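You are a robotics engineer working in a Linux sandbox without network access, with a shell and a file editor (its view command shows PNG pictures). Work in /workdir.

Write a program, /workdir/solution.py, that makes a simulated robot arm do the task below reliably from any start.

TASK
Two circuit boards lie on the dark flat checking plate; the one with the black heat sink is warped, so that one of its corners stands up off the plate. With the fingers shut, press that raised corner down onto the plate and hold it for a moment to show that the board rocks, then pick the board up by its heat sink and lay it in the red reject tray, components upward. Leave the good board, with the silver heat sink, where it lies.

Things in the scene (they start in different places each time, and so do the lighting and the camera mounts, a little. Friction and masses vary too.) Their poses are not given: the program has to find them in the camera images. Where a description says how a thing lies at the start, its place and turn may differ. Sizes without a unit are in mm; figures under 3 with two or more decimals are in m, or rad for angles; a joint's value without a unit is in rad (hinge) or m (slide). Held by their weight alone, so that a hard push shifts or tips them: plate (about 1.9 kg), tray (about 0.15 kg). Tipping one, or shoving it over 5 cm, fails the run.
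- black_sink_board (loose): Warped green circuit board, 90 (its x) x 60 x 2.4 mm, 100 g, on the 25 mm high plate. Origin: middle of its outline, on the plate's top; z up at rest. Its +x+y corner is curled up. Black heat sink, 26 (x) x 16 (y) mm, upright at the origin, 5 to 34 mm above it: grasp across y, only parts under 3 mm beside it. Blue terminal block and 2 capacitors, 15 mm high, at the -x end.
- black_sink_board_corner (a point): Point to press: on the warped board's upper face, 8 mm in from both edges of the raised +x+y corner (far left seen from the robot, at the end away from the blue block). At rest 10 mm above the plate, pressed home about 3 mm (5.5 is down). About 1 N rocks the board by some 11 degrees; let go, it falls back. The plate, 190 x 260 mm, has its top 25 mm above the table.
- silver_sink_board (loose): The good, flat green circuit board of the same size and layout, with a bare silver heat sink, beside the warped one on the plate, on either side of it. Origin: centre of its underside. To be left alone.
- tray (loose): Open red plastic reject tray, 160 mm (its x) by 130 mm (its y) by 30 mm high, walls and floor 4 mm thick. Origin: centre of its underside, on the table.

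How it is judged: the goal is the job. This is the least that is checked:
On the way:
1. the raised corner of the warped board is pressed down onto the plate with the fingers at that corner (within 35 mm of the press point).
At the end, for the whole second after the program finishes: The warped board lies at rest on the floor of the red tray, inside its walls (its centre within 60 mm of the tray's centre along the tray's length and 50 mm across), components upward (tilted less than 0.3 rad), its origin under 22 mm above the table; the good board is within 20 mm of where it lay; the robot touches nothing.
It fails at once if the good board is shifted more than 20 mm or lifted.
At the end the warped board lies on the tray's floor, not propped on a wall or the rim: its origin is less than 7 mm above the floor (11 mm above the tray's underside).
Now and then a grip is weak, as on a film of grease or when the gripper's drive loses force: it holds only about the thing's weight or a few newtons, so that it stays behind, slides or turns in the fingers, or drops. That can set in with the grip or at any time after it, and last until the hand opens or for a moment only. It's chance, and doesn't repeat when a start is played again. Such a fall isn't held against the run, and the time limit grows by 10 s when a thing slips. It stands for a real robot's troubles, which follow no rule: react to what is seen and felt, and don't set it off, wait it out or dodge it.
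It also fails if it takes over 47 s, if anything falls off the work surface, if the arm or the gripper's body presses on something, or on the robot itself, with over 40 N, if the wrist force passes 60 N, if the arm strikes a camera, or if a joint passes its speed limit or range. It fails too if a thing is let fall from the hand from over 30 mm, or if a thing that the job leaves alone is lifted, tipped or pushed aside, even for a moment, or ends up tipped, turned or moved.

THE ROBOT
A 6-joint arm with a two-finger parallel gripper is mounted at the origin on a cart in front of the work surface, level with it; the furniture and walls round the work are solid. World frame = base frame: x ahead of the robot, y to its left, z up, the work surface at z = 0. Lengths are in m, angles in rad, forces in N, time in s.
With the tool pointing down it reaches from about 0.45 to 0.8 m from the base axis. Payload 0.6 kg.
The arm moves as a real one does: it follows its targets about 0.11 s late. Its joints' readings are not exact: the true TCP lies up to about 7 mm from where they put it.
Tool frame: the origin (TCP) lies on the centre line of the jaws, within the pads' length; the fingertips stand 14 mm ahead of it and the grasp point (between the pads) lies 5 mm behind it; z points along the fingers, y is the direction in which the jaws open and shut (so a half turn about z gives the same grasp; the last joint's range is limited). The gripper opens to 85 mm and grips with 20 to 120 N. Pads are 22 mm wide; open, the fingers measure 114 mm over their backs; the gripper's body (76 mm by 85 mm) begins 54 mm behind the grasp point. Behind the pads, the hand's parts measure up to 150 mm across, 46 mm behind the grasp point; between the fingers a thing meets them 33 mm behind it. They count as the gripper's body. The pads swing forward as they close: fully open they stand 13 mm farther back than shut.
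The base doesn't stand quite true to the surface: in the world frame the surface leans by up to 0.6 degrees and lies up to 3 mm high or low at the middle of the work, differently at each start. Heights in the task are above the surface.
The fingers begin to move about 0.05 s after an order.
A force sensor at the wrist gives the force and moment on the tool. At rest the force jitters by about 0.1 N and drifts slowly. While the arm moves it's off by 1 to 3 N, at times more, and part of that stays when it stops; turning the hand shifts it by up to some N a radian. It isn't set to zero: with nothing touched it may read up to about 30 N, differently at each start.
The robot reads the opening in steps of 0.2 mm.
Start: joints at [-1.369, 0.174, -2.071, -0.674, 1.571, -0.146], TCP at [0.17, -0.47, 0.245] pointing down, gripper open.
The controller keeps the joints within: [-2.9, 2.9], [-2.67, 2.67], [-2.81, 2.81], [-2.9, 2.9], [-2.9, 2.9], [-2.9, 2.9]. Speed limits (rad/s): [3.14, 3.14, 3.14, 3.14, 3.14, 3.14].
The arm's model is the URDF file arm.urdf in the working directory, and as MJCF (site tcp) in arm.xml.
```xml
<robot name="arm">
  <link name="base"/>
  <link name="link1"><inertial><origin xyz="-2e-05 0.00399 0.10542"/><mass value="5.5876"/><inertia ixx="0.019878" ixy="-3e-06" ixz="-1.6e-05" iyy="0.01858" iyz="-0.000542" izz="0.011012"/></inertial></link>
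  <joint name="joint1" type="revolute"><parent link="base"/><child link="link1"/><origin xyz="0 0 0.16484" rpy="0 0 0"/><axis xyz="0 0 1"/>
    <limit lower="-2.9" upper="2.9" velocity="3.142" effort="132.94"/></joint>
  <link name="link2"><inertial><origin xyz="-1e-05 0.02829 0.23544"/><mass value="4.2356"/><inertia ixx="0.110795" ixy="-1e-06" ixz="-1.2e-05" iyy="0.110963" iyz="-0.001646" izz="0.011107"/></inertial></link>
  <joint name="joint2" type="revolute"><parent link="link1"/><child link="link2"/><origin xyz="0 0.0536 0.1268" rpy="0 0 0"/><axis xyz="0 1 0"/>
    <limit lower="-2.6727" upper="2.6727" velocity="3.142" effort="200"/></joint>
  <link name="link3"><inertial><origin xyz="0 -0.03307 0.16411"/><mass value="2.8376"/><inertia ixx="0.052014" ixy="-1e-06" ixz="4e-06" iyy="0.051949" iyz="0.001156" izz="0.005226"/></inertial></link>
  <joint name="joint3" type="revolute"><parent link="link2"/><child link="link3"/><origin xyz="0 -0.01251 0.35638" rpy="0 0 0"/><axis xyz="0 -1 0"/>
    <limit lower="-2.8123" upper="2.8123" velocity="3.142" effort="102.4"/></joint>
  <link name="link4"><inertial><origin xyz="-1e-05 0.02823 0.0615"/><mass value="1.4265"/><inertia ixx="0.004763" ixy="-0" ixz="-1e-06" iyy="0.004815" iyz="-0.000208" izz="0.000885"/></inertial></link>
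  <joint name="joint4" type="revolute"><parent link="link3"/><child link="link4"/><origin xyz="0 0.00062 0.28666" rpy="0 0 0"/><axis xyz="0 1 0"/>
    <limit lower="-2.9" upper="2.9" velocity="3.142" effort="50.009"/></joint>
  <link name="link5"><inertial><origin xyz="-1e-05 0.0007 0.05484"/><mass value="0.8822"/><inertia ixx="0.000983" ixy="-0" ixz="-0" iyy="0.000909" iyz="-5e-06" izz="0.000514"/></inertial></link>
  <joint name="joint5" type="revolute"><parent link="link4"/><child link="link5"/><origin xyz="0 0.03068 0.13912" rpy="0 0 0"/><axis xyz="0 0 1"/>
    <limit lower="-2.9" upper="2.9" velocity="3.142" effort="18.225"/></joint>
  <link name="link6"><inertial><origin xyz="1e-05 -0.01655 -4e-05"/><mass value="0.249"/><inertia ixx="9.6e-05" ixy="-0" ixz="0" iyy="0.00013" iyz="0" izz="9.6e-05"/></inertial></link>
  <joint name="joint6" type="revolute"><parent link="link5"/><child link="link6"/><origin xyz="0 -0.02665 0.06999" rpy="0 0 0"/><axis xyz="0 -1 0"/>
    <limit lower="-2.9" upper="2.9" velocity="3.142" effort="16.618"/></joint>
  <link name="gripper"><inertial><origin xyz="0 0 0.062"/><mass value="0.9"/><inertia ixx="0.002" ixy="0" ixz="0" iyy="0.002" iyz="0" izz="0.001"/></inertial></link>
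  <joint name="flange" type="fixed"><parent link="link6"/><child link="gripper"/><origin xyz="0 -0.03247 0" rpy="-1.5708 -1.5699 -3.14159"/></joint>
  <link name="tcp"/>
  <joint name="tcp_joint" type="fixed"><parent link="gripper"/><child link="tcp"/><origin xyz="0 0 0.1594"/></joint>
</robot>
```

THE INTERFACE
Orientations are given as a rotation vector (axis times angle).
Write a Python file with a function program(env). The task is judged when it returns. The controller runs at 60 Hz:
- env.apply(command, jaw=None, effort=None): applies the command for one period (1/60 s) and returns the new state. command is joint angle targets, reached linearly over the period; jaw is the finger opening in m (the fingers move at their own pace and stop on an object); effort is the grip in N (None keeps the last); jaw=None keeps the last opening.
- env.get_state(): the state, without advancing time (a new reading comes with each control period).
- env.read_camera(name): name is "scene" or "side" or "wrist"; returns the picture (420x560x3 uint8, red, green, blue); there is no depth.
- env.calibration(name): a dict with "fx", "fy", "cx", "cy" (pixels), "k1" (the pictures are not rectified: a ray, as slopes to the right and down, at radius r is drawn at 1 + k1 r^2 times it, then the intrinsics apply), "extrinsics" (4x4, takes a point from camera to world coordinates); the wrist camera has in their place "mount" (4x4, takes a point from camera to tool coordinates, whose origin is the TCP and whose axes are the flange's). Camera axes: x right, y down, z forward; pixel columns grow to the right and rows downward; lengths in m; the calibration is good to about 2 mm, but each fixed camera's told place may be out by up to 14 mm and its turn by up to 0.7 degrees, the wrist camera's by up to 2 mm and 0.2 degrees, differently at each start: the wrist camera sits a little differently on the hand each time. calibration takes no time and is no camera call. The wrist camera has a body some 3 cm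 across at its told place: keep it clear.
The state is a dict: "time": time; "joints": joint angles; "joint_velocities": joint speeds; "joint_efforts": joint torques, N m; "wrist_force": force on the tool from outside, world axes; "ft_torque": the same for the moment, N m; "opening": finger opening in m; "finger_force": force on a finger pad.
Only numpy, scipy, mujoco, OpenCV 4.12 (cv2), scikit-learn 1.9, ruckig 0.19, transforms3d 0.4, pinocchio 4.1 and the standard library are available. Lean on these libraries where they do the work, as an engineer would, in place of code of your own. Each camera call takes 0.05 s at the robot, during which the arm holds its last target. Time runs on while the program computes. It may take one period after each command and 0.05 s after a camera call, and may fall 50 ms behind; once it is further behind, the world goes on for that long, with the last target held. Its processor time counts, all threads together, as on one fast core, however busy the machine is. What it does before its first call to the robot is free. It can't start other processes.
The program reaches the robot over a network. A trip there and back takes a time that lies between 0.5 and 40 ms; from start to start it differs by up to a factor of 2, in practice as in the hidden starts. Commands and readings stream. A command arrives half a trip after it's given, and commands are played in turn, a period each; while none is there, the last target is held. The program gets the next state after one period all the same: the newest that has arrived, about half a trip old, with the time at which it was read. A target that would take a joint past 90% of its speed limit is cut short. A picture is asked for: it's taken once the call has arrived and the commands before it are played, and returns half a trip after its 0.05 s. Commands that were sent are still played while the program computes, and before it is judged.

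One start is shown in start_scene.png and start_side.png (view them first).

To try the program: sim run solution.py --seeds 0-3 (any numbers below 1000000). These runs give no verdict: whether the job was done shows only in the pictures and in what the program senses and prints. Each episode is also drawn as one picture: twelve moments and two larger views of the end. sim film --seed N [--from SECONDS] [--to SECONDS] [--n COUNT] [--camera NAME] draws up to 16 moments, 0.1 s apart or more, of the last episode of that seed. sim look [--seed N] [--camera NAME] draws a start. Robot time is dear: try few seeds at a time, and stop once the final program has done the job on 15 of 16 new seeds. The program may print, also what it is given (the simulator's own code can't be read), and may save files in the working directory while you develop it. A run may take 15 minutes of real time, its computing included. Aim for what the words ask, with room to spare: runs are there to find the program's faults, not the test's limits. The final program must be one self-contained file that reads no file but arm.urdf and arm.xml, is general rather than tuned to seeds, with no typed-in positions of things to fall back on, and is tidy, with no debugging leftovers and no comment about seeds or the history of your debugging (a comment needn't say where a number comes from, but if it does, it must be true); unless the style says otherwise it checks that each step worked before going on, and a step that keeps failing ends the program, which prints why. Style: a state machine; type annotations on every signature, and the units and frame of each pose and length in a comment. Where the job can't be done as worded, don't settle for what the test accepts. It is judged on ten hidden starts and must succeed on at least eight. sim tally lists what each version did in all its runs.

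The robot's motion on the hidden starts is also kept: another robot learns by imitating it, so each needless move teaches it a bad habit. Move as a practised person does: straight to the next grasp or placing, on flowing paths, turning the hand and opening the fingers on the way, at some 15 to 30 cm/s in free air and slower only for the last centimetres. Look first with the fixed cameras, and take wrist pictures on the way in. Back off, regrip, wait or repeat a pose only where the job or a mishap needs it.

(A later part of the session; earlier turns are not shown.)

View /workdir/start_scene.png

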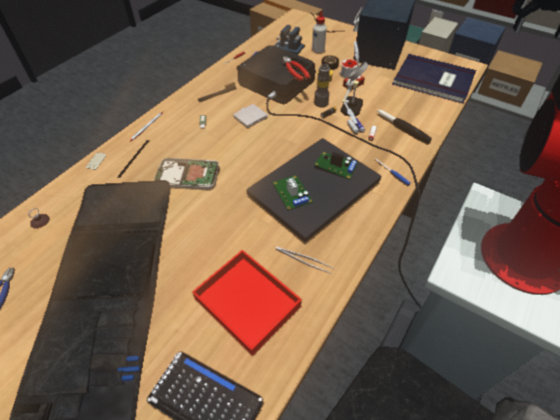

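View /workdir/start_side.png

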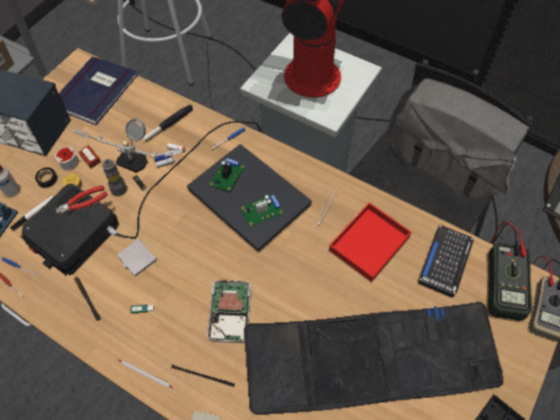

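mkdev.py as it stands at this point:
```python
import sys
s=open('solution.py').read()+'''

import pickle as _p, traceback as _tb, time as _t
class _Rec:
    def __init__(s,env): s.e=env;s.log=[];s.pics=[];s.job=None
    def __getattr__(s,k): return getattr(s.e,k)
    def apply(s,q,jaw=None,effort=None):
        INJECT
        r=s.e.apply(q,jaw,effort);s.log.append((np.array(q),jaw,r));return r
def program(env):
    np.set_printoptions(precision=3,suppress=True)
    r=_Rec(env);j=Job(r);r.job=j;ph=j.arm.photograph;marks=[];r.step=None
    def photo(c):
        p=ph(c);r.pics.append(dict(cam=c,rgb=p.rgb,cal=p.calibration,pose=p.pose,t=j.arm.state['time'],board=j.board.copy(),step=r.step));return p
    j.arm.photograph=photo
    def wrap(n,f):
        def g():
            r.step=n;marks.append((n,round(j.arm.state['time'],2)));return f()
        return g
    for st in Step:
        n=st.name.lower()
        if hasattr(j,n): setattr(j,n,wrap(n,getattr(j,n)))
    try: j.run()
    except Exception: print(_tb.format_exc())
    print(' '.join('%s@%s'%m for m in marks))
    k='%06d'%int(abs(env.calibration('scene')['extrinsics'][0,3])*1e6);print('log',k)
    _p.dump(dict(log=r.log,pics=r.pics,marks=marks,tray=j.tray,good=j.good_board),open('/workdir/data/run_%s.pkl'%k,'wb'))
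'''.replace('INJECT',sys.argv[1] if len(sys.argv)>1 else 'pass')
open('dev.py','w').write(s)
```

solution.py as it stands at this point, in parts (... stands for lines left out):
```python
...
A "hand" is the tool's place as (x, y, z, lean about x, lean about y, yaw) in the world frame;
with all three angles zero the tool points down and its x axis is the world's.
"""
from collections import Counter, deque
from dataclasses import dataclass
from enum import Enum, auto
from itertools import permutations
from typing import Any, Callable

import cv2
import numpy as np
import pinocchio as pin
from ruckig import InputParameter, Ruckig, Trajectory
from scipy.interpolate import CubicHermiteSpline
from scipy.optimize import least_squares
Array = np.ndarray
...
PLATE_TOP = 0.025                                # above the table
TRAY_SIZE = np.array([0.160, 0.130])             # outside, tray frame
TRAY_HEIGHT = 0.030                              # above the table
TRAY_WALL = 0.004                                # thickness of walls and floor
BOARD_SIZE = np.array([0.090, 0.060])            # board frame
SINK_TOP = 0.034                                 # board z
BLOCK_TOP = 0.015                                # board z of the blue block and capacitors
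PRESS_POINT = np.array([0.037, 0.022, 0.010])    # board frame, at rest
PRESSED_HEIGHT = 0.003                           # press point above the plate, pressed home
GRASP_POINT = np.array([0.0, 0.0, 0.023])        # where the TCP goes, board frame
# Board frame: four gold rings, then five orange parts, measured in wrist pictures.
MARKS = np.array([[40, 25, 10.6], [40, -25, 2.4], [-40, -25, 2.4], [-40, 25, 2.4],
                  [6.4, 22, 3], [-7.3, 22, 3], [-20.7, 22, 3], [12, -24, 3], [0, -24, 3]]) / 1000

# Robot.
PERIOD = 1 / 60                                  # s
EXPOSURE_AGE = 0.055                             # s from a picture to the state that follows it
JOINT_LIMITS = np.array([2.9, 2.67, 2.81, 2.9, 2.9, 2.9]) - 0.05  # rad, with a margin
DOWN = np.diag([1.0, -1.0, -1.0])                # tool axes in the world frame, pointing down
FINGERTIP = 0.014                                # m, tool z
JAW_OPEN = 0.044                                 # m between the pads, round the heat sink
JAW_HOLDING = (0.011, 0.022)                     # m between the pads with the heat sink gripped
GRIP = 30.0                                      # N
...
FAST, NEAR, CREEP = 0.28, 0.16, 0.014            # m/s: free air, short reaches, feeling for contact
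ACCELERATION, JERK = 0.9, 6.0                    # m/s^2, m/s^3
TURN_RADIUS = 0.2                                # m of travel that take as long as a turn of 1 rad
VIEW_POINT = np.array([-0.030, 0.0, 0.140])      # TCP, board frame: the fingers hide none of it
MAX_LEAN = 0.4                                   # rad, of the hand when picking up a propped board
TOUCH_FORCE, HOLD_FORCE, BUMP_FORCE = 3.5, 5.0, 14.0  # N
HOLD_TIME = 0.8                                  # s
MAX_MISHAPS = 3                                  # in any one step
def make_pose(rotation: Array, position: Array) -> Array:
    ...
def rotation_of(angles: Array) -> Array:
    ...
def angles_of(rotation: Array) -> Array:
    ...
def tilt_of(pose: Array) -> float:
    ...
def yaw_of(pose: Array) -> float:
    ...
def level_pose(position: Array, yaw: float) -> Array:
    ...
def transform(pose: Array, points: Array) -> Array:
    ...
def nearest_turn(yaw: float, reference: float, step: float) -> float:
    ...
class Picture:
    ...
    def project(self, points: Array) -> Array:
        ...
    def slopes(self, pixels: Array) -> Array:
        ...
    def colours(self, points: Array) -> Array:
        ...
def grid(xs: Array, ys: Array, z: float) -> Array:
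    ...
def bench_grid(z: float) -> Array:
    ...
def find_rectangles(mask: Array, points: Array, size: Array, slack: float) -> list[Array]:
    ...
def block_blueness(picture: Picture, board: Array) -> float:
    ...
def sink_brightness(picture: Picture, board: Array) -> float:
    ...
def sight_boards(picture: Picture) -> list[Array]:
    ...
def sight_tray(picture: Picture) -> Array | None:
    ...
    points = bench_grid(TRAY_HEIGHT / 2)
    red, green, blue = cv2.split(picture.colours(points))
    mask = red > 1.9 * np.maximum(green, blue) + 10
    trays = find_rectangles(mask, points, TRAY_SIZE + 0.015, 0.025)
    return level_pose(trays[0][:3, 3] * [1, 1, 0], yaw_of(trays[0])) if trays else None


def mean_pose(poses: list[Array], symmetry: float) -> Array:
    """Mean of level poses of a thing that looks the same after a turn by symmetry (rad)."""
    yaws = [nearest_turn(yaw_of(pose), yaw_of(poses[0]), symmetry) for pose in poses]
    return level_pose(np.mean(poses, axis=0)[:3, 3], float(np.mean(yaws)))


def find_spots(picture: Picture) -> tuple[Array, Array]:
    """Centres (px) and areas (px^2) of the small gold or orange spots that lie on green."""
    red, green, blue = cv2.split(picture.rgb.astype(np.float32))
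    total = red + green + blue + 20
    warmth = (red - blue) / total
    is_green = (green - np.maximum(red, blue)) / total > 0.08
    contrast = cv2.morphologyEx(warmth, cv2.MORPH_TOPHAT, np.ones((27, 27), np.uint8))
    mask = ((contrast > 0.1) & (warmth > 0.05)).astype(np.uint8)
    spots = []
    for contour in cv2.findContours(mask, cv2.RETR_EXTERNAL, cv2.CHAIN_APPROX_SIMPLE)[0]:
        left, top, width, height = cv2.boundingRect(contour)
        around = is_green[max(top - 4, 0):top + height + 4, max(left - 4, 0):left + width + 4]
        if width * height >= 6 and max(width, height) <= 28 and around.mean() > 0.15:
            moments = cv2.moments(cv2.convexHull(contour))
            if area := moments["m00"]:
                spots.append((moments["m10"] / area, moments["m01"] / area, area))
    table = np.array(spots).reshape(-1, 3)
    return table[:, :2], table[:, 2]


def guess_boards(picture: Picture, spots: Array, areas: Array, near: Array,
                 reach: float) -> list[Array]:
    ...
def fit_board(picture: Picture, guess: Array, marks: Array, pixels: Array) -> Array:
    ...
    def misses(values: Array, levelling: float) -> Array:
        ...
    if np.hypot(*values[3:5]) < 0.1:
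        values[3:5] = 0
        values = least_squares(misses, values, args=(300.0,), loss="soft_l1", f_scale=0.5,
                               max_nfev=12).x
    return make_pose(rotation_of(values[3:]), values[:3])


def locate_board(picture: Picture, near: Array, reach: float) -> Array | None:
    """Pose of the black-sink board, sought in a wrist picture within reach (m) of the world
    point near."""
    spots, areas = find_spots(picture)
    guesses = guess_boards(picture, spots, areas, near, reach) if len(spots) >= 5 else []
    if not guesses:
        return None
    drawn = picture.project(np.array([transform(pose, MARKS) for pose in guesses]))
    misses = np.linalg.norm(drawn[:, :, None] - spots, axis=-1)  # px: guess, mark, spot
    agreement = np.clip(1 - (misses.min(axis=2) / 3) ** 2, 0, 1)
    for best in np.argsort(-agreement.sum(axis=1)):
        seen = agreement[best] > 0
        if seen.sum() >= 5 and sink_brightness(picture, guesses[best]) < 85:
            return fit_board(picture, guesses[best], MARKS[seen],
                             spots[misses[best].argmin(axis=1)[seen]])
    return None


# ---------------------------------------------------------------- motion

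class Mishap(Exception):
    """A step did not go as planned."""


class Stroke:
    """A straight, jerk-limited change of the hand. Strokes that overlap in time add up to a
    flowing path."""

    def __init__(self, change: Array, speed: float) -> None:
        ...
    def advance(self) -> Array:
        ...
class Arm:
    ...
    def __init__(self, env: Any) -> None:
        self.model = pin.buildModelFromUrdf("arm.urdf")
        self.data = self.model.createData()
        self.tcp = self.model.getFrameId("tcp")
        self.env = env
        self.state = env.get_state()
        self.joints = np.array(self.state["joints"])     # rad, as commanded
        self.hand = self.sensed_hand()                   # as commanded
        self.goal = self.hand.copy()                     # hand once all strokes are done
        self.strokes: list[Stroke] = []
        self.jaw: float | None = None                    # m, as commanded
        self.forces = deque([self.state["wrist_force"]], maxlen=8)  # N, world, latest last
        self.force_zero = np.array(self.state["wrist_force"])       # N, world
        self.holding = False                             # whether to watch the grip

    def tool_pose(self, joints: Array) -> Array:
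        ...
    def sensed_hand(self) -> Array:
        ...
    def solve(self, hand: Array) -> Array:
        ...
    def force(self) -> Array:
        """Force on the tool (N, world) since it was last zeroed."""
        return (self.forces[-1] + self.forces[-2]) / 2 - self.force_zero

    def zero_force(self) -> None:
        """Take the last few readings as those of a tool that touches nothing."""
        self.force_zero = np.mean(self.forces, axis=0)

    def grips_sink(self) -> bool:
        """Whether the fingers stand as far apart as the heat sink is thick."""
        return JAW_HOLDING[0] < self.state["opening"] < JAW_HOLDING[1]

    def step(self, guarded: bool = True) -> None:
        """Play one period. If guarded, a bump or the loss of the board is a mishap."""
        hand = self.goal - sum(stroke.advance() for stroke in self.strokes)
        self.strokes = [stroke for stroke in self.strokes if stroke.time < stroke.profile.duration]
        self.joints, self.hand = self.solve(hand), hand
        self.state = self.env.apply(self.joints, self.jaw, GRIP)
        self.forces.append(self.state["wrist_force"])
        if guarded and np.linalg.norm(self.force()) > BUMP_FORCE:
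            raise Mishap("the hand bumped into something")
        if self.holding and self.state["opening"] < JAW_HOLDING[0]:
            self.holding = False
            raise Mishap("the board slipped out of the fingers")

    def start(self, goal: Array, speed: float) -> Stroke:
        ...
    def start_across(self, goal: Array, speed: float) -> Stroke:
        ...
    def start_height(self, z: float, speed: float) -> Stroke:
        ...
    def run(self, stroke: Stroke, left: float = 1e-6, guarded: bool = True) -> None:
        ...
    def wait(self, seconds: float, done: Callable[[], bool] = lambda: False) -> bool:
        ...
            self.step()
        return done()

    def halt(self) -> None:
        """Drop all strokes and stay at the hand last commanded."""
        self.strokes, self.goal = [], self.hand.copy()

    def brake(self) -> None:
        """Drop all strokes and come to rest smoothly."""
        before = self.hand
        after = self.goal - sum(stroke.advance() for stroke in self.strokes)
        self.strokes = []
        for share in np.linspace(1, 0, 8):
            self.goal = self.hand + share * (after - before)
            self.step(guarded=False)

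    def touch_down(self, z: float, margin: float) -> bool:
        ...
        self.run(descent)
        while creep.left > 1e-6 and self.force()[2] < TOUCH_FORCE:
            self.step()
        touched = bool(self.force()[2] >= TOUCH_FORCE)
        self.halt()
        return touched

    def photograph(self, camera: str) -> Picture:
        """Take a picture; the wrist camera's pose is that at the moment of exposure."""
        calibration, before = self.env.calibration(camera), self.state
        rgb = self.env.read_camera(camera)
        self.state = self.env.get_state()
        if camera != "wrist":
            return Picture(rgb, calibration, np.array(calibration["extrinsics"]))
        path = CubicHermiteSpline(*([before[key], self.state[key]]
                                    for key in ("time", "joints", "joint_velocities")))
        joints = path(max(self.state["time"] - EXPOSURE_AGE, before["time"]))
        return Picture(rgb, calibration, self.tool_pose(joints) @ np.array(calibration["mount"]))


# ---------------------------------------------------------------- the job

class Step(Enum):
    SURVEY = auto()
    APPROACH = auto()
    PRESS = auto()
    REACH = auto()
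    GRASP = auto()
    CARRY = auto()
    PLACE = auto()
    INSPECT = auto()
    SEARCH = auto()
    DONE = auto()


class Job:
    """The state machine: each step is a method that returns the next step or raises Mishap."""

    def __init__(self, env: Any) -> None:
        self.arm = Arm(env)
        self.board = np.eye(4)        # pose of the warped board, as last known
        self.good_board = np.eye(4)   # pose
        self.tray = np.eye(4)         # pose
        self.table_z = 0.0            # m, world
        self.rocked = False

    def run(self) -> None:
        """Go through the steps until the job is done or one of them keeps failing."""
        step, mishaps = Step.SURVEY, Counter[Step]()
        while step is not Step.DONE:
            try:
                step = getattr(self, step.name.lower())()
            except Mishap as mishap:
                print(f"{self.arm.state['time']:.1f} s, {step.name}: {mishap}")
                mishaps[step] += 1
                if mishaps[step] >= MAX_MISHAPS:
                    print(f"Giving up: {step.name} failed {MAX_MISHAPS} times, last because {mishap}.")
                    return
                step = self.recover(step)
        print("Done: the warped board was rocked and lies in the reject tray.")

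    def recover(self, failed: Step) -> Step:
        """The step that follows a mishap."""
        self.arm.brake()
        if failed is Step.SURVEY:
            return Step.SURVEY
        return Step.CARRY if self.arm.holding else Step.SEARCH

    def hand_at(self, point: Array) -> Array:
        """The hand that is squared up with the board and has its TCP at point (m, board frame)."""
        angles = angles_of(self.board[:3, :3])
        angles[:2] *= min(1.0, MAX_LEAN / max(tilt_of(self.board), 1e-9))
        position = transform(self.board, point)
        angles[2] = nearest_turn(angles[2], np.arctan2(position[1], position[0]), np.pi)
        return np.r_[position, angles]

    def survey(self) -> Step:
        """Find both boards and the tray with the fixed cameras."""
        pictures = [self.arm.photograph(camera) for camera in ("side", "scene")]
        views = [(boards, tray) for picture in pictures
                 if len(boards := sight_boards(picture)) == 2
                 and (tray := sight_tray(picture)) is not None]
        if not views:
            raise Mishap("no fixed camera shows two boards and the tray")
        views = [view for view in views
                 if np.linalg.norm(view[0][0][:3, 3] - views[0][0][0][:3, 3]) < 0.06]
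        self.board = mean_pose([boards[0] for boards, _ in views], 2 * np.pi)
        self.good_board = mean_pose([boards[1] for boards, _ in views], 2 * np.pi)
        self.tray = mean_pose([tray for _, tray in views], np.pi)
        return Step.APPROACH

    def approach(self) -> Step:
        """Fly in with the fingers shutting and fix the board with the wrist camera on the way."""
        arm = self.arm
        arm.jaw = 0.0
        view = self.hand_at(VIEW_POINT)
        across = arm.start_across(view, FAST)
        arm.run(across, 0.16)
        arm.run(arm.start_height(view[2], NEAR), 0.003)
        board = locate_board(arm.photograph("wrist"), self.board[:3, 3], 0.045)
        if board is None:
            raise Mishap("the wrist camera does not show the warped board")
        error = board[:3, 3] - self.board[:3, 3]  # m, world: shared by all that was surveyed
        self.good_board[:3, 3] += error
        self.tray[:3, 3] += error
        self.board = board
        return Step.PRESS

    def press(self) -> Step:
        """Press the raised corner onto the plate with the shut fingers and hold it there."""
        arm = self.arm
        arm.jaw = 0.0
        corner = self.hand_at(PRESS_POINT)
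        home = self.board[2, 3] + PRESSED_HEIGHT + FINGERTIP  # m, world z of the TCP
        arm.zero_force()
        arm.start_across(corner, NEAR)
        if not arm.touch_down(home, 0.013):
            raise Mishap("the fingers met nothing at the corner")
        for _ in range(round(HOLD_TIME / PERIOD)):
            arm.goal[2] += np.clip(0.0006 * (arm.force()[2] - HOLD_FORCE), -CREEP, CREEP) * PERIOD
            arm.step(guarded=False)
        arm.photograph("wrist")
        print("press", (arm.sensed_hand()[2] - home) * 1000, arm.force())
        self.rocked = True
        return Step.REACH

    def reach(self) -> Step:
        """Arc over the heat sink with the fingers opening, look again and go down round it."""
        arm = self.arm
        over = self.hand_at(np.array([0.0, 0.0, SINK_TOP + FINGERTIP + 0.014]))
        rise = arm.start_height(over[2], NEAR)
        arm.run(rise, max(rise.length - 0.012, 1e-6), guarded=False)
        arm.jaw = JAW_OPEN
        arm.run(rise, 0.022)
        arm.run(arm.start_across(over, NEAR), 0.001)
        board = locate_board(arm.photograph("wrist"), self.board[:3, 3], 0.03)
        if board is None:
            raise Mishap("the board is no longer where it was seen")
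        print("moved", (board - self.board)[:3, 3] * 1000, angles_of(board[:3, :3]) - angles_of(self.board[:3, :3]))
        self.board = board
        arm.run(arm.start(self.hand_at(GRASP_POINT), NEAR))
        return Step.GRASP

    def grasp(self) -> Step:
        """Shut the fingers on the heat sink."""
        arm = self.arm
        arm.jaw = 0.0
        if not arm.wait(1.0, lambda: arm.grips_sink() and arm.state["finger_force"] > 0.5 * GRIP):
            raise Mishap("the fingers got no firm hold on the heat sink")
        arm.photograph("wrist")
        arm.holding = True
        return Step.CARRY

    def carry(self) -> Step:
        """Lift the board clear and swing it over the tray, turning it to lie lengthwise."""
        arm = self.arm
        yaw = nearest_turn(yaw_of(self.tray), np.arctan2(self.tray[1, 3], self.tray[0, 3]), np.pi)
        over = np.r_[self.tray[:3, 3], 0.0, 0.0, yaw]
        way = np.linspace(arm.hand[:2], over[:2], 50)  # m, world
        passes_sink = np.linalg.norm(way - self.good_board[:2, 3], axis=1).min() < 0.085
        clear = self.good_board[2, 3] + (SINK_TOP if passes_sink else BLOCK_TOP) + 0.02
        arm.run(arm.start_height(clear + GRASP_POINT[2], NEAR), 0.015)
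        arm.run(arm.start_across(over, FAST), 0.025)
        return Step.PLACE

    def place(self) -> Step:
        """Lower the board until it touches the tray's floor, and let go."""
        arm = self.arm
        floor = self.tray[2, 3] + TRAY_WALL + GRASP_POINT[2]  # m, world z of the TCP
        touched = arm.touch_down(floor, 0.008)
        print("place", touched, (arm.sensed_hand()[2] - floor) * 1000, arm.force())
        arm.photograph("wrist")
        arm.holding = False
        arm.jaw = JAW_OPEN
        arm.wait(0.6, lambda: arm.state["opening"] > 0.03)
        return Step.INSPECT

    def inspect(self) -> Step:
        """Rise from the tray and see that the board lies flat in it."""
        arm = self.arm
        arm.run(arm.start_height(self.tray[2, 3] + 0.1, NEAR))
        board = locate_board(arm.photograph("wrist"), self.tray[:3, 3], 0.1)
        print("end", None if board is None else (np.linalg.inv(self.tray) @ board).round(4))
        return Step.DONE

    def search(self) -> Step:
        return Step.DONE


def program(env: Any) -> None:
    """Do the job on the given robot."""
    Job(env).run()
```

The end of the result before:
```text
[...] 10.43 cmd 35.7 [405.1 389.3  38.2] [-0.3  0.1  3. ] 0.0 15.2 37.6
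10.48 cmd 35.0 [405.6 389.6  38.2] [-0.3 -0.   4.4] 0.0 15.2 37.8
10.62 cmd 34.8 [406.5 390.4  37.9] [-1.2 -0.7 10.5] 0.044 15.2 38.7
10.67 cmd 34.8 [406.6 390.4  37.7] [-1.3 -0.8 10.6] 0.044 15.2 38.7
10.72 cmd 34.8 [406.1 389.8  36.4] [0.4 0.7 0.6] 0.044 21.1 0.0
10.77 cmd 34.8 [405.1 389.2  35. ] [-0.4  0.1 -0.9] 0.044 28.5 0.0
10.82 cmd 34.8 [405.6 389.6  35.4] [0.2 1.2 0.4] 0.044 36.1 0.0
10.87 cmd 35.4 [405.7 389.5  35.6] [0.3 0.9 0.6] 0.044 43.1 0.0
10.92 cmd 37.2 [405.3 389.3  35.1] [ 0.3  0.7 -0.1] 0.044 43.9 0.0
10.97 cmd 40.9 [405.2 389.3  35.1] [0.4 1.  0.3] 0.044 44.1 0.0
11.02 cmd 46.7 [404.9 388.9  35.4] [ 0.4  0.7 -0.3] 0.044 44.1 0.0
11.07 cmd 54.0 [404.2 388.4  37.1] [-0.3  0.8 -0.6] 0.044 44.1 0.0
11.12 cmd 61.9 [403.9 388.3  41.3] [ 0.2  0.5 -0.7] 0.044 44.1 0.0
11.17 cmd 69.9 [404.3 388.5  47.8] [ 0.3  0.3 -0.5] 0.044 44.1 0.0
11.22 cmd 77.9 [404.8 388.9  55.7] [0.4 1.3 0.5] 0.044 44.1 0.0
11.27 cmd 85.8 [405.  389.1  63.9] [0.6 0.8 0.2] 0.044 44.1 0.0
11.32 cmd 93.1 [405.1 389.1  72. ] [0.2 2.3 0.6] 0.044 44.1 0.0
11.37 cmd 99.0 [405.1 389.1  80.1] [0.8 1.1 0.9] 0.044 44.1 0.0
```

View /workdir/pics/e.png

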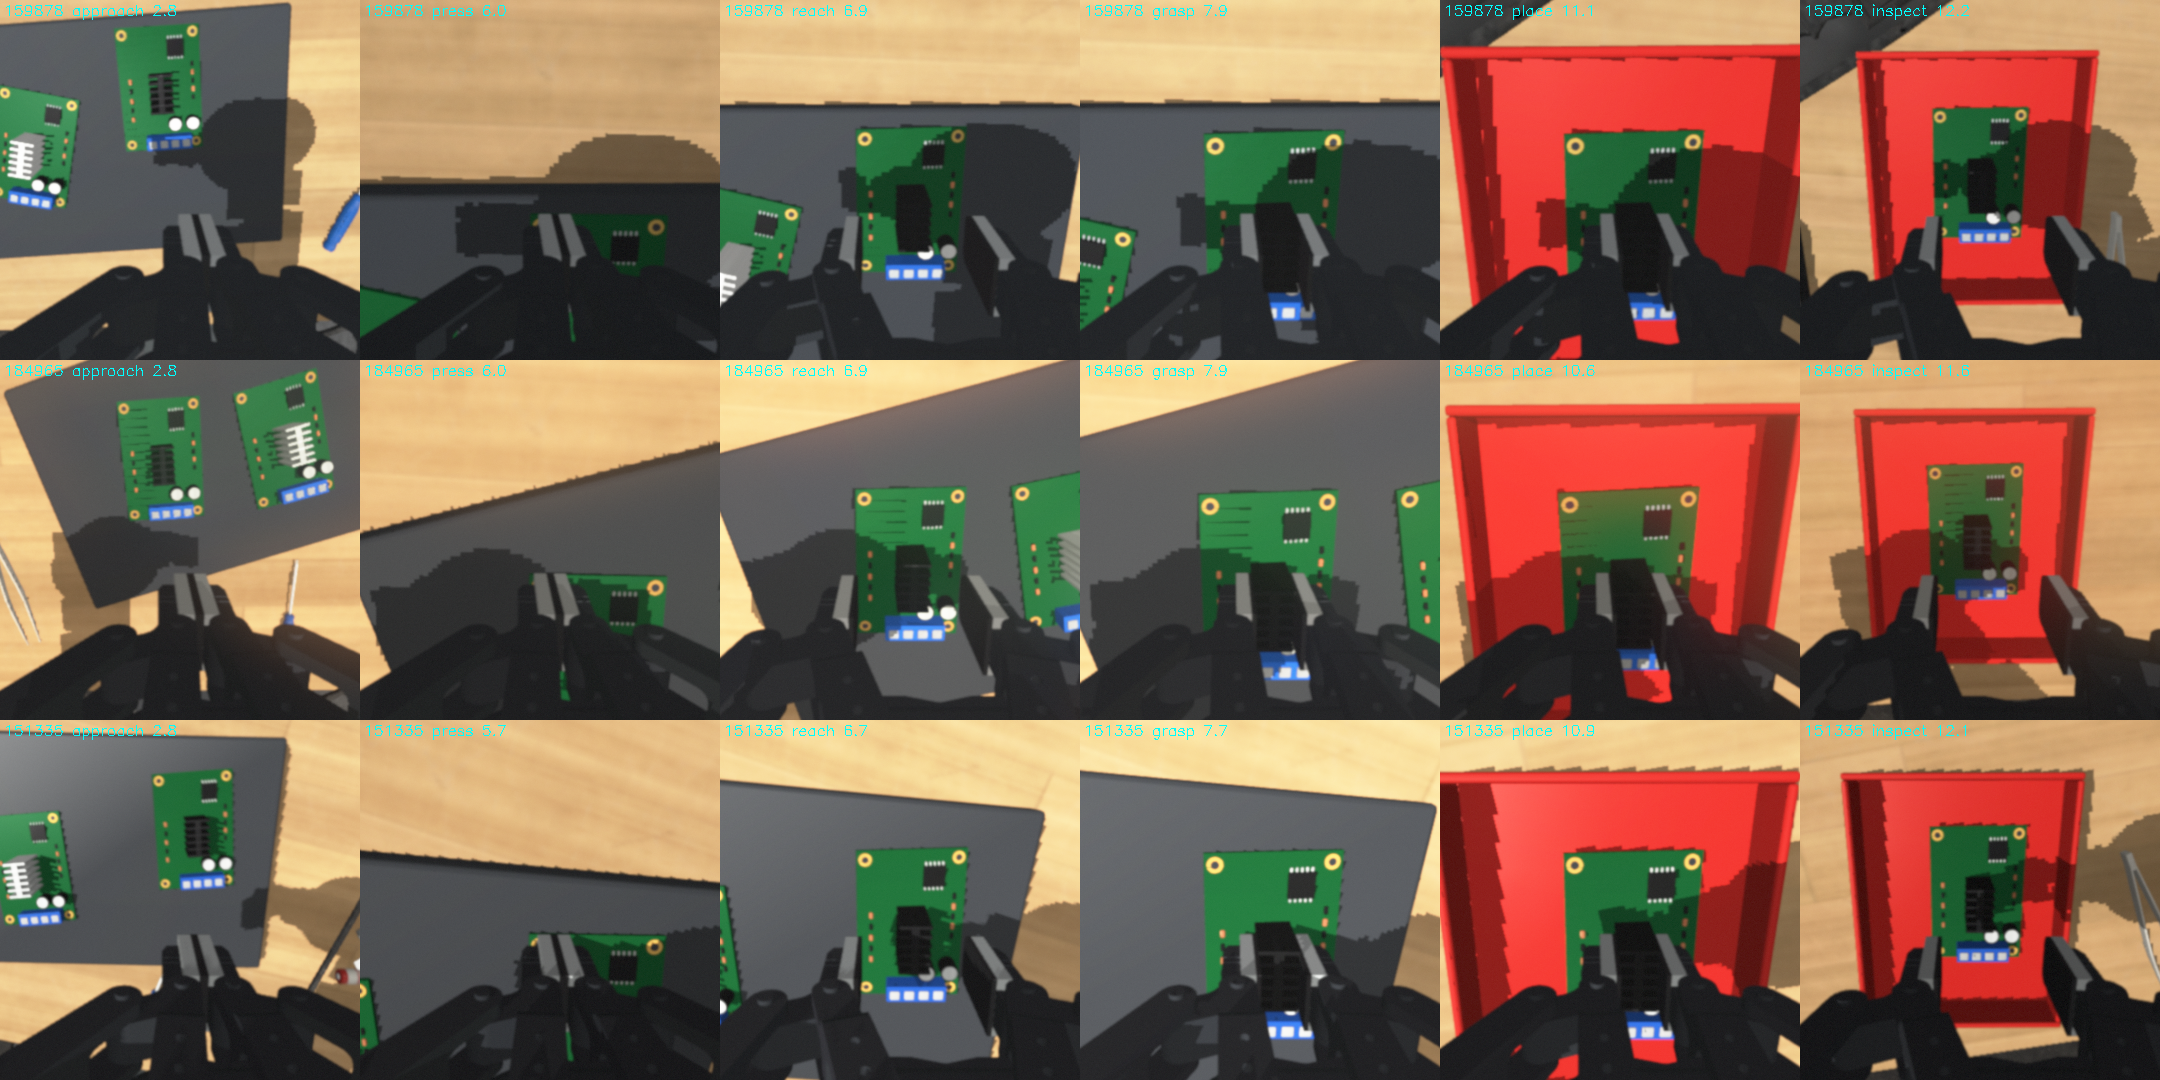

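```bash
cd /workdir; python - <<'E'
s=open('solution.py').read()
def rep(a,b):
    global s
    assert s.count(a)==1,a
    s=s.replace(a,b)
def between(a,b,new):
    global s
    i=s.index(a);j=s.index(b,i);s=s[:i]+new+s[j:]
between('# Motion.\n','\n\n# ------','''# Motion.
FAST, NEAR = 0.27, 0.18                          # m/s in free air: long and short reaches
WARY, CREEP = 0.025, 0.014                       # m/s, feeling for a contact: far off, close by
ACCELERATION, JERK = 0.9, 6.0                    # m/s^2, m/s^3
TURN_RADIUS = 0.2                                # m of travel that take as long as a turn of 1 rad
VIEW_BACK, VIEW_UP = 0.025, 0.135                # m from the board to a TCP that hides none of it
CLEARANCE = 0.02                                 # m under the carried board
MAX_LEAN = 0.4                                   # rad, of the hand when picking up a propped board
TOUCH_FORCE, BUMP_FORCE = 3.5, 14.0              # N
HOLD_TIME = 0.8                                  # s
MAX_MISHAPS = 4                                  # in any one step
''')
rep('''GRASP_POINT = np.array([0.0, 0.0, 0.023])        # where the TCP goes, board frame
''','''GRASP_HEIGHT = 0.023                             # board z of the TCP, gripping the heat sink
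OVER_HEIGHT = 0.062                              # board z of the TCP, fingertips over the heat sink
''')
rep('''    is_green = (green - np.maximum(red, blue)) / total > 0.08
''','''    is_green = ((green - blue) / total > 0.06) & (green > 0.9 * red)  # also under the tray's glare
''')
between('def locate_board','    spots, areas','''def locate_board(picture: Picture, near: Array, reach: float, avoid: Array) -> Array | None:
    """Pose of the black-sink board, sought in a wrist picture within reach (m) of the world
    point near. The world point avoid is the other board's origin."""
''')
rep('''        if seen.sum() >= 5 and sink_brightness(picture, guesses[best]) < 85:
''','''        if (seen.sum() >= 5 and np.linalg.norm(guesses[best][:2, 3] - avoid[:2]) > 0.03
                and sink_brightness(picture, guesses[best]) < 100):
''')
rep('''    return None


# ---------------------------------------------------------------- motion''','''    return None


def rings_moved(before: Picture, after: Picture, board: Array) -> bool:
    """Whether a gripped board's rings have shifted between two wrist pictures; board is its pose
    in the first."""
    old, new = find_spots(before)[0], find_spots(after)[0]
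    drawn = before.project(transform(board, MARKS[:4]))
    rings = old[np.linalg.norm(old[:, None] - drawn, axis=-1).min(axis=1) < 12]
    kept = np.linalg.norm(rings[:, None] - new, axis=-1).min(axis=1, initial=np.inf) < 2.0
    return bool(kept.sum() < 2)


# ---------------------------------------------------------------- motion''')
rep("maxlen=8)  # N","maxlen=30)  # N")
rep('''"""Take the last few readings as those of a tool that touches nothing."""
        self.force_zero = np.mean(''','''"""Take the last half second's readings as those of a tool that touches nothing."""
        self.force_zero = np.median(''')
rep('''        self.forces = deque([self.state["wrist_force"]], ''','''        self.forces = deque([self.state["wrist_force"]] * 2, ''')
between('    def grips_sink','    def step','''    def grips_firmly(self) -> bool:
        """Whether the fingers are squeezing something as thick as the heat sink."""
        return (JAW_HOLDING[0] < self.state["opening"] < JAW_HOLDING[1]
                and self.state["finger_force"] > 0.5 * GRIP)

''')
between('    def wait(','    def photograph','''    def wait(self, seconds: float, done: Callable[[], bool]) -> bool:
        """Play until done, for the given time at most; returns whether it is done."""
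        for _ in range(round(seconds / PERIOD)):
            if done():
                break
            self.step(guarded=False)
        return done()

    def let_go(self) -> None:
        """Open the fingers until they are clear of the heat sink."""
        self.holding, self.jaw = False, JAW_OPEN
        if not self.wait(1.0, lambda: self.state["opening"] > JAW_HOLDING[1] + 0.004):
            raise Mishap("the fingers do not open")

    def stop(self, sink: float = 0.0) -> None:
        """Drop all strokes and stay where the arm is, pressing sink (m) lower."""
        self.strokes, self.goal = [], self.hand.copy()
        self.goal[2] = self.sensed_hand()[2] - sink

    def brake(self) -> None:
        """Drop all strokes and come to rest smoothly."""
        ahead = self.goal - sum(stroke.advance() for stroke in self.strokes) - self.hand
        self.strokes = []
        for share in np.linspace(1, 0, 8):
            self.goal = self.hand + share * ahead
            self.step(guarded=False)

    def touch_down(self, z: float, margin: float, speed: float) -> None:
        """Descend to a contact expected at TCP height z (m, world), going on at the given low
        speed (m/s) from margin (m) above it until something firm is felt."""
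        descent = self.start_height(min(z + margin, self.goal[2]), NEAR)
        self.run(descent, 0.002)
        self.zero_force()
        creep = self.start_height(z - 0.015, speed)
        while self.force()[2] < TOUCH_FORCE:
            if creep.left <= 1e-6:
                raise Mishap("no contact was felt")
            self.step()

''')
rep('''        if guarded and np.linalg.norm(self.force()) > BUMP_FORCE:
''','''        if guarded and np.linalg.norm(self.force()) > BUMP_FORCE:
            self.retract()
''')
rep('''    def brake(self)''','''    def retract(self) -> None:
        """Drop all strokes and take the target back to where the arm is."""
        back = self.sensed_hand()
        back[5] = nearest_turn(back[5], self.hand[5], 2 * np.pi)
        self.strokes = []
        for self.goal in np.linspace(self.hand, back, 6)[1:]:
            self.step(guarded=False)

    def brake(self)''')
between('class Step(Enum)','def program','''class Step(Enum):
    SURVEY = auto()
    APPROACH = auto()
    PRESS = auto()
    HOP = auto()
    REACH = auto()
    GRASP = auto()
    LIFT = auto()
    CARRY = auto()
    PLACE = auto()
    INSPECT = auto()
    SET_BACK = auto()
    SEARCH = auto()
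    DONE = auto()


class Job:
    """The state machine: each step is a method that returns the next step or raises Mishap."""

    def __init__(self, env: Any) -> None:
        self.arm = Arm(env)
        self.board = np.eye(4)                     # pose of the warped board, as last known
        self.good_board = np.eye(4)                # pose
        self.tray = np.eye(4)                      # pose
        self.grasp_picture: Picture | None = None  # taken as the fingers closed
        self.rocked = False                        # whether the press has been confirmed
        self.vain_looks = 0                        # searches in a row that found nothing

    def run(self) -> None:
        """Go through the steps until the job is done or one of them keeps failing."""
        step, mishaps = Step.SURVEY, Counter[Step]()
        while step is not Step.DONE:
            try:
                step = getattr(self, step.name.lower())()
            except Mishap as mishap:
                print(f"{self.arm.state['time']:.1f} s, {step.name}: {mishap}")
                mishaps[step] += 1
                if mishaps[step] >= MAX_MISHAPS:
                    print(f"Giving up: {step.name} keeps failing; {mishap}.")
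                    return
                step = self.recover(step)
        print("Done: the warped board was rocked and lies in the reject tray.")

    def recover(self, failed: Step) -> Step:
        """Come to rest after a mishap and choose the step that follows."""
        arm = self.arm
        still_holding, arm.holding = arm.holding, False
        if failed in (Step.LIFT, Step.CARRY, Step.PLACE):
            self.board[:2, 3] = arm.sensed_hand()[:2]
        arm.brake()
        arm.holding = still_holding
        if failed is Step.SURVEY:
            return Step.SURVEY
        if still_holding:
            return Step.LIFT
        if failed is Step.GRASP and JAW_HOLDING[0] < arm.state["opening"] < JAW_HOLDING[1]:
            return Step.GRASP
        return Step.SEARCH

    # Helpers.

    def hand_at(self, point: Array) -> Array:
        """The hand that is squared up with the board and has its TCP at point (m, board frame)."""
        angles = angles_of(self.board[:3, :3])
        angles[:2] *= min(1.0, MAX_LEAN / max(tilt_of(self.board), 1e-9))
        position = transform(self.board, point)
        angles[2] = nearest_turn(angles[2], np.arctan2(position[1], position[0]), np.pi)
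        return np.r_[position, angles]

    def view_hand(self, yaw: float, extra: float = 0.0) -> Array:
        """The upright hand, turned by yaw (rad), from which the wrist camera sees all of the
        board; extra (m) takes it farther back and up."""
        offset = np.array([-VIEW_BACK - extra, 0.0, VIEW_UP + extra])  # m, along the hand's x
        return np.r_[transform(level_pose(self.board[:3, 3], yaw), offset), 0.0, 0.0, yaw]

    def look(self, reach: float) -> Array:
        """Pose of the warped board in a wrist picture, within reach (m) of its last known place."""
        board = locate_board(self.arm.photograph("wrist"), self.board[:3, 3], reach,
                             self.good_board[:3, 3])
        if board is None:
            raise Mishap("the wrist camera does not show the warped board, components upward")
        return board

    def adopt(self, board: Array) -> None:
        """Take a better pose of the unmoved board; the rest of the survey shares its error."""
        error = board[:3, 3] - self.board[:3, 3]  # m, world
        self.good_board[:3, 3] += error
        self.tray[:3, 3] += error
        self.board = board

    def in_tray(self) -> bool:
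        """Whether the board, as last seen, lies flat on the tray's floor."""
        centre = transform(np.linalg.inv(self.tray), self.board[:3, 3])  # m, tray frame
        return bool((abs(centre[:2]) < TRAY_SIZE / 2 - 0.02).all()
                    and centre[2] < TRAY_WALL + 0.012 and tilt_of(self.board) < 0.1)

    def lay_down(self, z: float) -> None:
        """Lower the gripped board until it meets a surface at height z (m, world), and let go.
        If it has shifted in the fingers it may touch early, so it goes down warily."""
        arm = self.arm
        if rings_moved(self.grasp_picture, arm.photograph("wrist"), self.grasped):
            print(f"{arm.state['time']:.1f} s: the board has shifted in the fingers")
            arm.touch_down(z + GRASP_HEIGHT, np.inf, WARY)
        else:
            arm.touch_down(z + GRASP_HEIGHT, 0.01, CREEP)
        arm.stop()
        arm.let_go()

    # Steps.

    def survey(self) -> Step:
        """Find both boards and the tray with the fixed cameras."""
        views = []  # (warped board, good board, tray) by each camera that shows them
        for camera in ("side", "scene"):
            picture = self.arm.photograph(camera)
            boards, tray = sight_boards(picture), sight_tray(picture)
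            if len(boards) == 2 and tray is not None:
                views.append((*boards, tray))
        if not views:
            raise Mishap("no fixed camera shows two boards and the tray")
        if np.linalg.norm(views[0][0][:3, 3] - views[-1][0][:3, 3]) > 0.06:
            views.pop()  # they disagree: the side camera has the steeper view
        boards, good_boards, trays = zip(*views)
        self.board = mean_pose(boards, 2 * np.pi)
        self.good_board = mean_pose(good_boards, 2 * np.pi)
        self.tray = mean_pose(trays, np.pi)
        return Step.APPROACH

    def approach(self) -> Step:
        """Fly in with the fingers shutting and fix the board with the wrist camera on the way."""
        arm = self.arm
        arm.jaw = 0.0
        view = self.view_hand(self.hand_at(np.zeros(3))[5])
        across = arm.start_across(view, FAST)
        arm.run(across, 0.16)  # high until then, over the things on the bench
        arm.start_height(view[2], 0.5 * FAST)
        arm.run(across, 0.001)
        self.adopt(self.look(0.045))
        return Step.PRESS

    def press(self) -> Step:
        """Press the raised corner onto the plate with the shut fingers and hold it there."""
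        arm = self.arm
        arm.jaw = 0.0
        home = self.board[2, 3] + PRESSED_HEIGHT + FINGERTIP  # m, world z of the TCP
        arm.start_across(self.hand_at(PRESS_POINT), NEAR)
        arm.touch_down(home, 0.012, CREEP)
        arm.stop(sink=0.0005)
        held = 0.0  # s
        while held < HOLD_TIME:
            if arm.force()[2] > TOUCH_FORCE:
                held += PERIOD
            else:
                arm.goal[2] -= 0.3 * CREEP * PERIOD
            if arm.goal[2] < home - 0.015:
                raise Mishap("the corner gives no support")
            arm.step(guarded=False)
        if arm.sensed_hand()[2] > home + 0.004:
            raise Mishap("the corner did not go down to the plate")
        return Step.HOP

    def hop(self) -> Step:
        """Arc over the heat sink with the fingers opening, and see that the board is back at rest
        with its corner where the fingers pressed."""
        arm = self.arm
        over = self.hand_at(np.array([0.0, 0.0, OVER_HEIGHT]))
        rise = arm.start_height(over[2], NEAR)
        arm.run(rise, 0.024, guarded=False)
        arm.jaw = JAW_OPEN
        arm.run(arm.start_across(over, NEAR), 0.001)
        board = self.look(0.03)
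        miss = transform(board, PRESS_POINT) - transform(self.board, PRESS_POINT)  # m, world
        if np.linalg.norm(miss[:2]) > 0.008:
            self.board = board
            raise Mishap("the corner is not where the fingers pressed")
        self.adopt(board)
        self.rocked = True
        return Step.REACH

    def reach(self) -> Step:
        """Go down round the heat sink with the fingers open."""
        arm = self.arm
        over = self.hand_at(np.array([0.0, 0.0, OVER_HEIGHT]))
        arm.run(arm.start(over, NEAR), 0.012)
        arm.run(arm.start(self.hand_at(np.array([0.0, 0.0, GRASP_HEIGHT])), NEAR))
        return Step.GRASP

    def grasp(self) -> Step:
        """Shut the fingers on the heat sink."""
        arm = self.arm
        arm.let_go()
        arm.jaw = 0.0
        if not arm.wait(0.7, arm.grips_firmly):
            raise Mishap("the fingers got no firm hold on the heat sink")
        self.grasp_picture, self.grasped = arm.photograph("wrist"), self.board.copy()
        arm.holding = True
        return Step.LIFT

    def lift(self) -> Step:
        """Raise the board as far as the way to the tray demands."""
        arm = self.arm
        way = np.linspace(arm.hand[:2], self.tray[:2, 3], 50)  # m, world
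        passes_sink = np.linalg.norm(way - self.good_board[:2, 3], axis=1).min() < 0.085
        obstacle = self.good_board[2, 3] + (SINK_TOP if passes_sink else BLOCK_TOP)  # m, world z
        rise = arm.start_height(max(obstacle + CLEARANCE + GRASP_HEIGHT, arm.goal[2] + 0.02), NEAR)
        arm.run(rise, 0.012, guarded=False)
        if not arm.grips_firmly():
            raise Mishap("the grip went weak")
        return Step.CARRY

    def carry(self) -> Step:
        """Swing the board over the tray and down to its rim, turning it to lie lengthwise."""
        arm = self.arm
        yaw = nearest_turn(yaw_of(self.tray), np.arctan2(self.tray[1, 3], self.tray[0, 3]), np.pi)
        arm.run(arm.start_across(np.r_[self.tray[:3, 3], 0.0, 0.0, yaw], FAST), 0.03)
        arm.run(arm.start_height(self.tray[2, 3] + TRAY_HEIGHT + 0.006 + GRASP_HEIGHT, NEAR), 0.002)
        return Step.PLACE

    def place(self) -> Step:
        """Lay the board on the tray's floor."""
        self.lay_down(self.tray[2, 3] + TRAY_WALL)
        self.board = level_pose(self.tray[:3, 3] + [0, 0, TRAY_WALL], self.arm.hand[5])
        return Step.INSPECT

    def inspect(self) -> Step:
        """Rise from the tray and see that the board lies flat in it."""
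        self.arm.run(self.arm.start_height(self.tray[2, 3] + 0.11, NEAR), guarded=False)
        self.board = self.look(0.1)
        if not self.in_tray():
            raise Mishap("the board does not lie flat in the tray")
        return Step.DONE

    def set_back(self) -> Step:
        """Put a weakly gripped board back where it was picked up, to grip it anew."""
        self.lay_down(self.grasped[2, 3])
        return Step.SEARCH

    def search(self) -> Step:
        """After a mishap, rise with an empty hand, find the board and take up the job again."""
        arm = self.arm
        if arm.state["opening"] > 0.003:
            arm.let_go()
        view = self.view_hand(arm.goal[5], 0.04 * self.vain_looks)
        rise = arm.start_height(view[2], NEAR)
        arm.run(rise, max(rise.length - 0.03, 1e-6), guarded=False)
        arm.jaw = JAW_OPEN if self.rocked else 0.0
        arm.run(arm.start_across(view, NEAR))
        arm.run(rise)
        self.vain_looks += 1
        self.board = self.look(0.2)
        self.vain_looks = 0
        if not self.rocked:
            return Step.PRESS
        return Step.DONE if self.in_tray() else Step.REACH


''')
rep('''        if still_holding:
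            return Step.LIFT
''','''        if still_holding:
            return Step.SET_BACK if failed is Step.LIFT else Step.LIFT
''')
rep('''        self.grasp_picture: Picture | None = None  # taken as the fingers closed
''','''        self.grasped = np.eye(4)                   # pose of the warped board when last gripped
        self.grasp_picture: Picture | None = None  # taken at that moment
''')
rep("def mean_pose(poses: list[Array]","def mean_pose(poses: Sequence[Array]")
rep("from typing import Any, Callable","from typing import Any, Callable, Sequence")
rep('''        for self.goal in np.linspace(self.hand, back, 6)[1:]:
''','''        for hand in np.linspace(self.hand, back, 6)[1:]:
            self.goal = hand
''')
open('solution.py','w').write(s)
E
cat > t3.py <<'E'
from solution import *
import pickle,glob,time,sys
np.set_printoptions(precision=3,suppress=True,linewidth=170)
for f in sorted(glob.glob('data/run_*')):
    d=pickle.load(open(f,'rb'));o=[]
    for p in d['pics']:
        if p['step'] not in('approach','hop','inspect','search'):continue
        P=Picture(p['rgb'],p['cal'],p['pose']);t=time.time()
        near=p['board'][:3,3] if p['step']!='inspect' else d['tray'][:3,3]
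        b=locate_board(P,near,.1,d['good'][:3,3]);t=time.time()-t
        if b is None:o.append(p['step'][:3]+' NONE');continue
        sp=find_spots(P)[0];m=np.linalg.norm(P.project(transform(b,MARKS))[:,None]-sp,axis=2).min(1)
        o.append('%s n%d e%.1f k%d %dms %s t%.2f'%(p['step'][:3],(m<3).sum(),np.median(m[m<3]),sink_brightness(P,b),t*1e3,((b[:3,3]-near)*1e3).round().astype(int),tilt_of(b)))
    print(f[-10:-4],' | '.join(o))
E
python t3.py; python mkdev.py; sim run dev.py --seeds 3-8 | grep -v drawn
```

```text
151335 app n9 e0.5 k36 40ms [ -1 -25   2] t0.00 | ins n7 e0.1 k20 11ms [2 1 5] t0.00
159878 app n9 e0.3 k48 31ms [12 -3  8] t0.00 | ins n7 e0.1 k19 10ms [1 0 4] t0.00
184965 app n9 e0.4 k48 34ms [ 4 -3  5] t0.00 | ins n7 e0.2 k34 26ms [3 3 3] t0.00
seed 3: ran (16.75 s)
  peaks (forces smoothed over 0.04 s; joint_speed as a share of its limit): {'wrist_N': 15.23, 'joint_speed': 0.26}
  printed:
    7.6 s, LIFT: the grip went weak
    7.8 s: the board has shifted in the fingers
    7.8 s, SET_BACK: the board slipped out of the fingers
    Done: the warped board was rocked and lies in the reject tray.
    survey@0.0 approach@0.15 press@2.55 hop@5.3 reach@6.22 grasp@6.8 lift@7.16 set_back@7.72 search@7.96 reach@8.91 grasp@10.04 lift@10.4 carry@10.83 place@13.05 inspect@14.56
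    log 157936
seed 4: ran (13.38 s, 0.09 s of it while the program computed)
  peaks (forces smoothed over 0.04 s; joint_speed as a share of its limit): {'wrist_N': 16.24, 'joint_speed': 0.27}
  printed:
    Done: the warped board was rocked and lies in the reject tray.
    survey@0.0 approach@0.14 press@2.62 hop@5.31 reach@6.22 grasp@6.81 lift@7.17 carry@7.61 place@9.57 inspect@11.11
    log 174459
seed 5: ran (13.62 s)
  peaks (forces smoothed over 0.04 s; joint_speed as a share of its limit): {'wrist_N': 13.21, 'joint_speed': 0.24}
  printed:
    Done: the warped board was rocked and lies in the reject tray.
    survey@0.0 approach@0.15 press@2.8 hop@5.58 reach@6.5 grasp@7.08 lift@7.47 carry@7.9 place@10.08 inspect@11.43
    log 170604
seed 6: ran (13.69 s)
  peaks (forces smoothed over 0.04 s; joint_speed as a share of its limit): {'wrist_N': 16.6, 'joint_speed': 0.27}
  printed:
    Done: the warped board was rocked and lies in the reject tray.
    survey@0.0 approach@0.15 press@2.87 hop@5.8 reach@6.73 grasp@7.32 lift@7.7 carry@8.13 place@10.07 inspect@11.48
    log 184395
seed 7: ran (13.27 s)
  peaks (forces smoothed over 0.04 s; joint_speed as a share of its limit): {'wrist_N': 15.71, 'joint_speed': 0.26}
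  printed:
    Done: the warped board was rocked and lies in the reject tray.
    survey@0.0 approach@0.17 press@2.96 hop@5.79 reach@6.73 grasp@7.32 lift@7.71 carry@8.04 place@9.54 inspect@11.06
    log 140543
seed 8: ran (13.72 s)
  peaks (forces smoothed over 0.04 s; joint_speed as a share of its limit): {'wrist_N': 16.7, 'joint_speed': 0.27}
  printed:
    10.0 s: the board has shifted in the fingers
    Done: the warped board was rocked and lies in the reject tray.
    survey@0.0 approach@0.16 press@2.94 hop@5.78 reach@6.69 grasp@7.28 lift@7.66 carry@8.09 place@9.93 inspect@11.53
    log 151901
6 run
```

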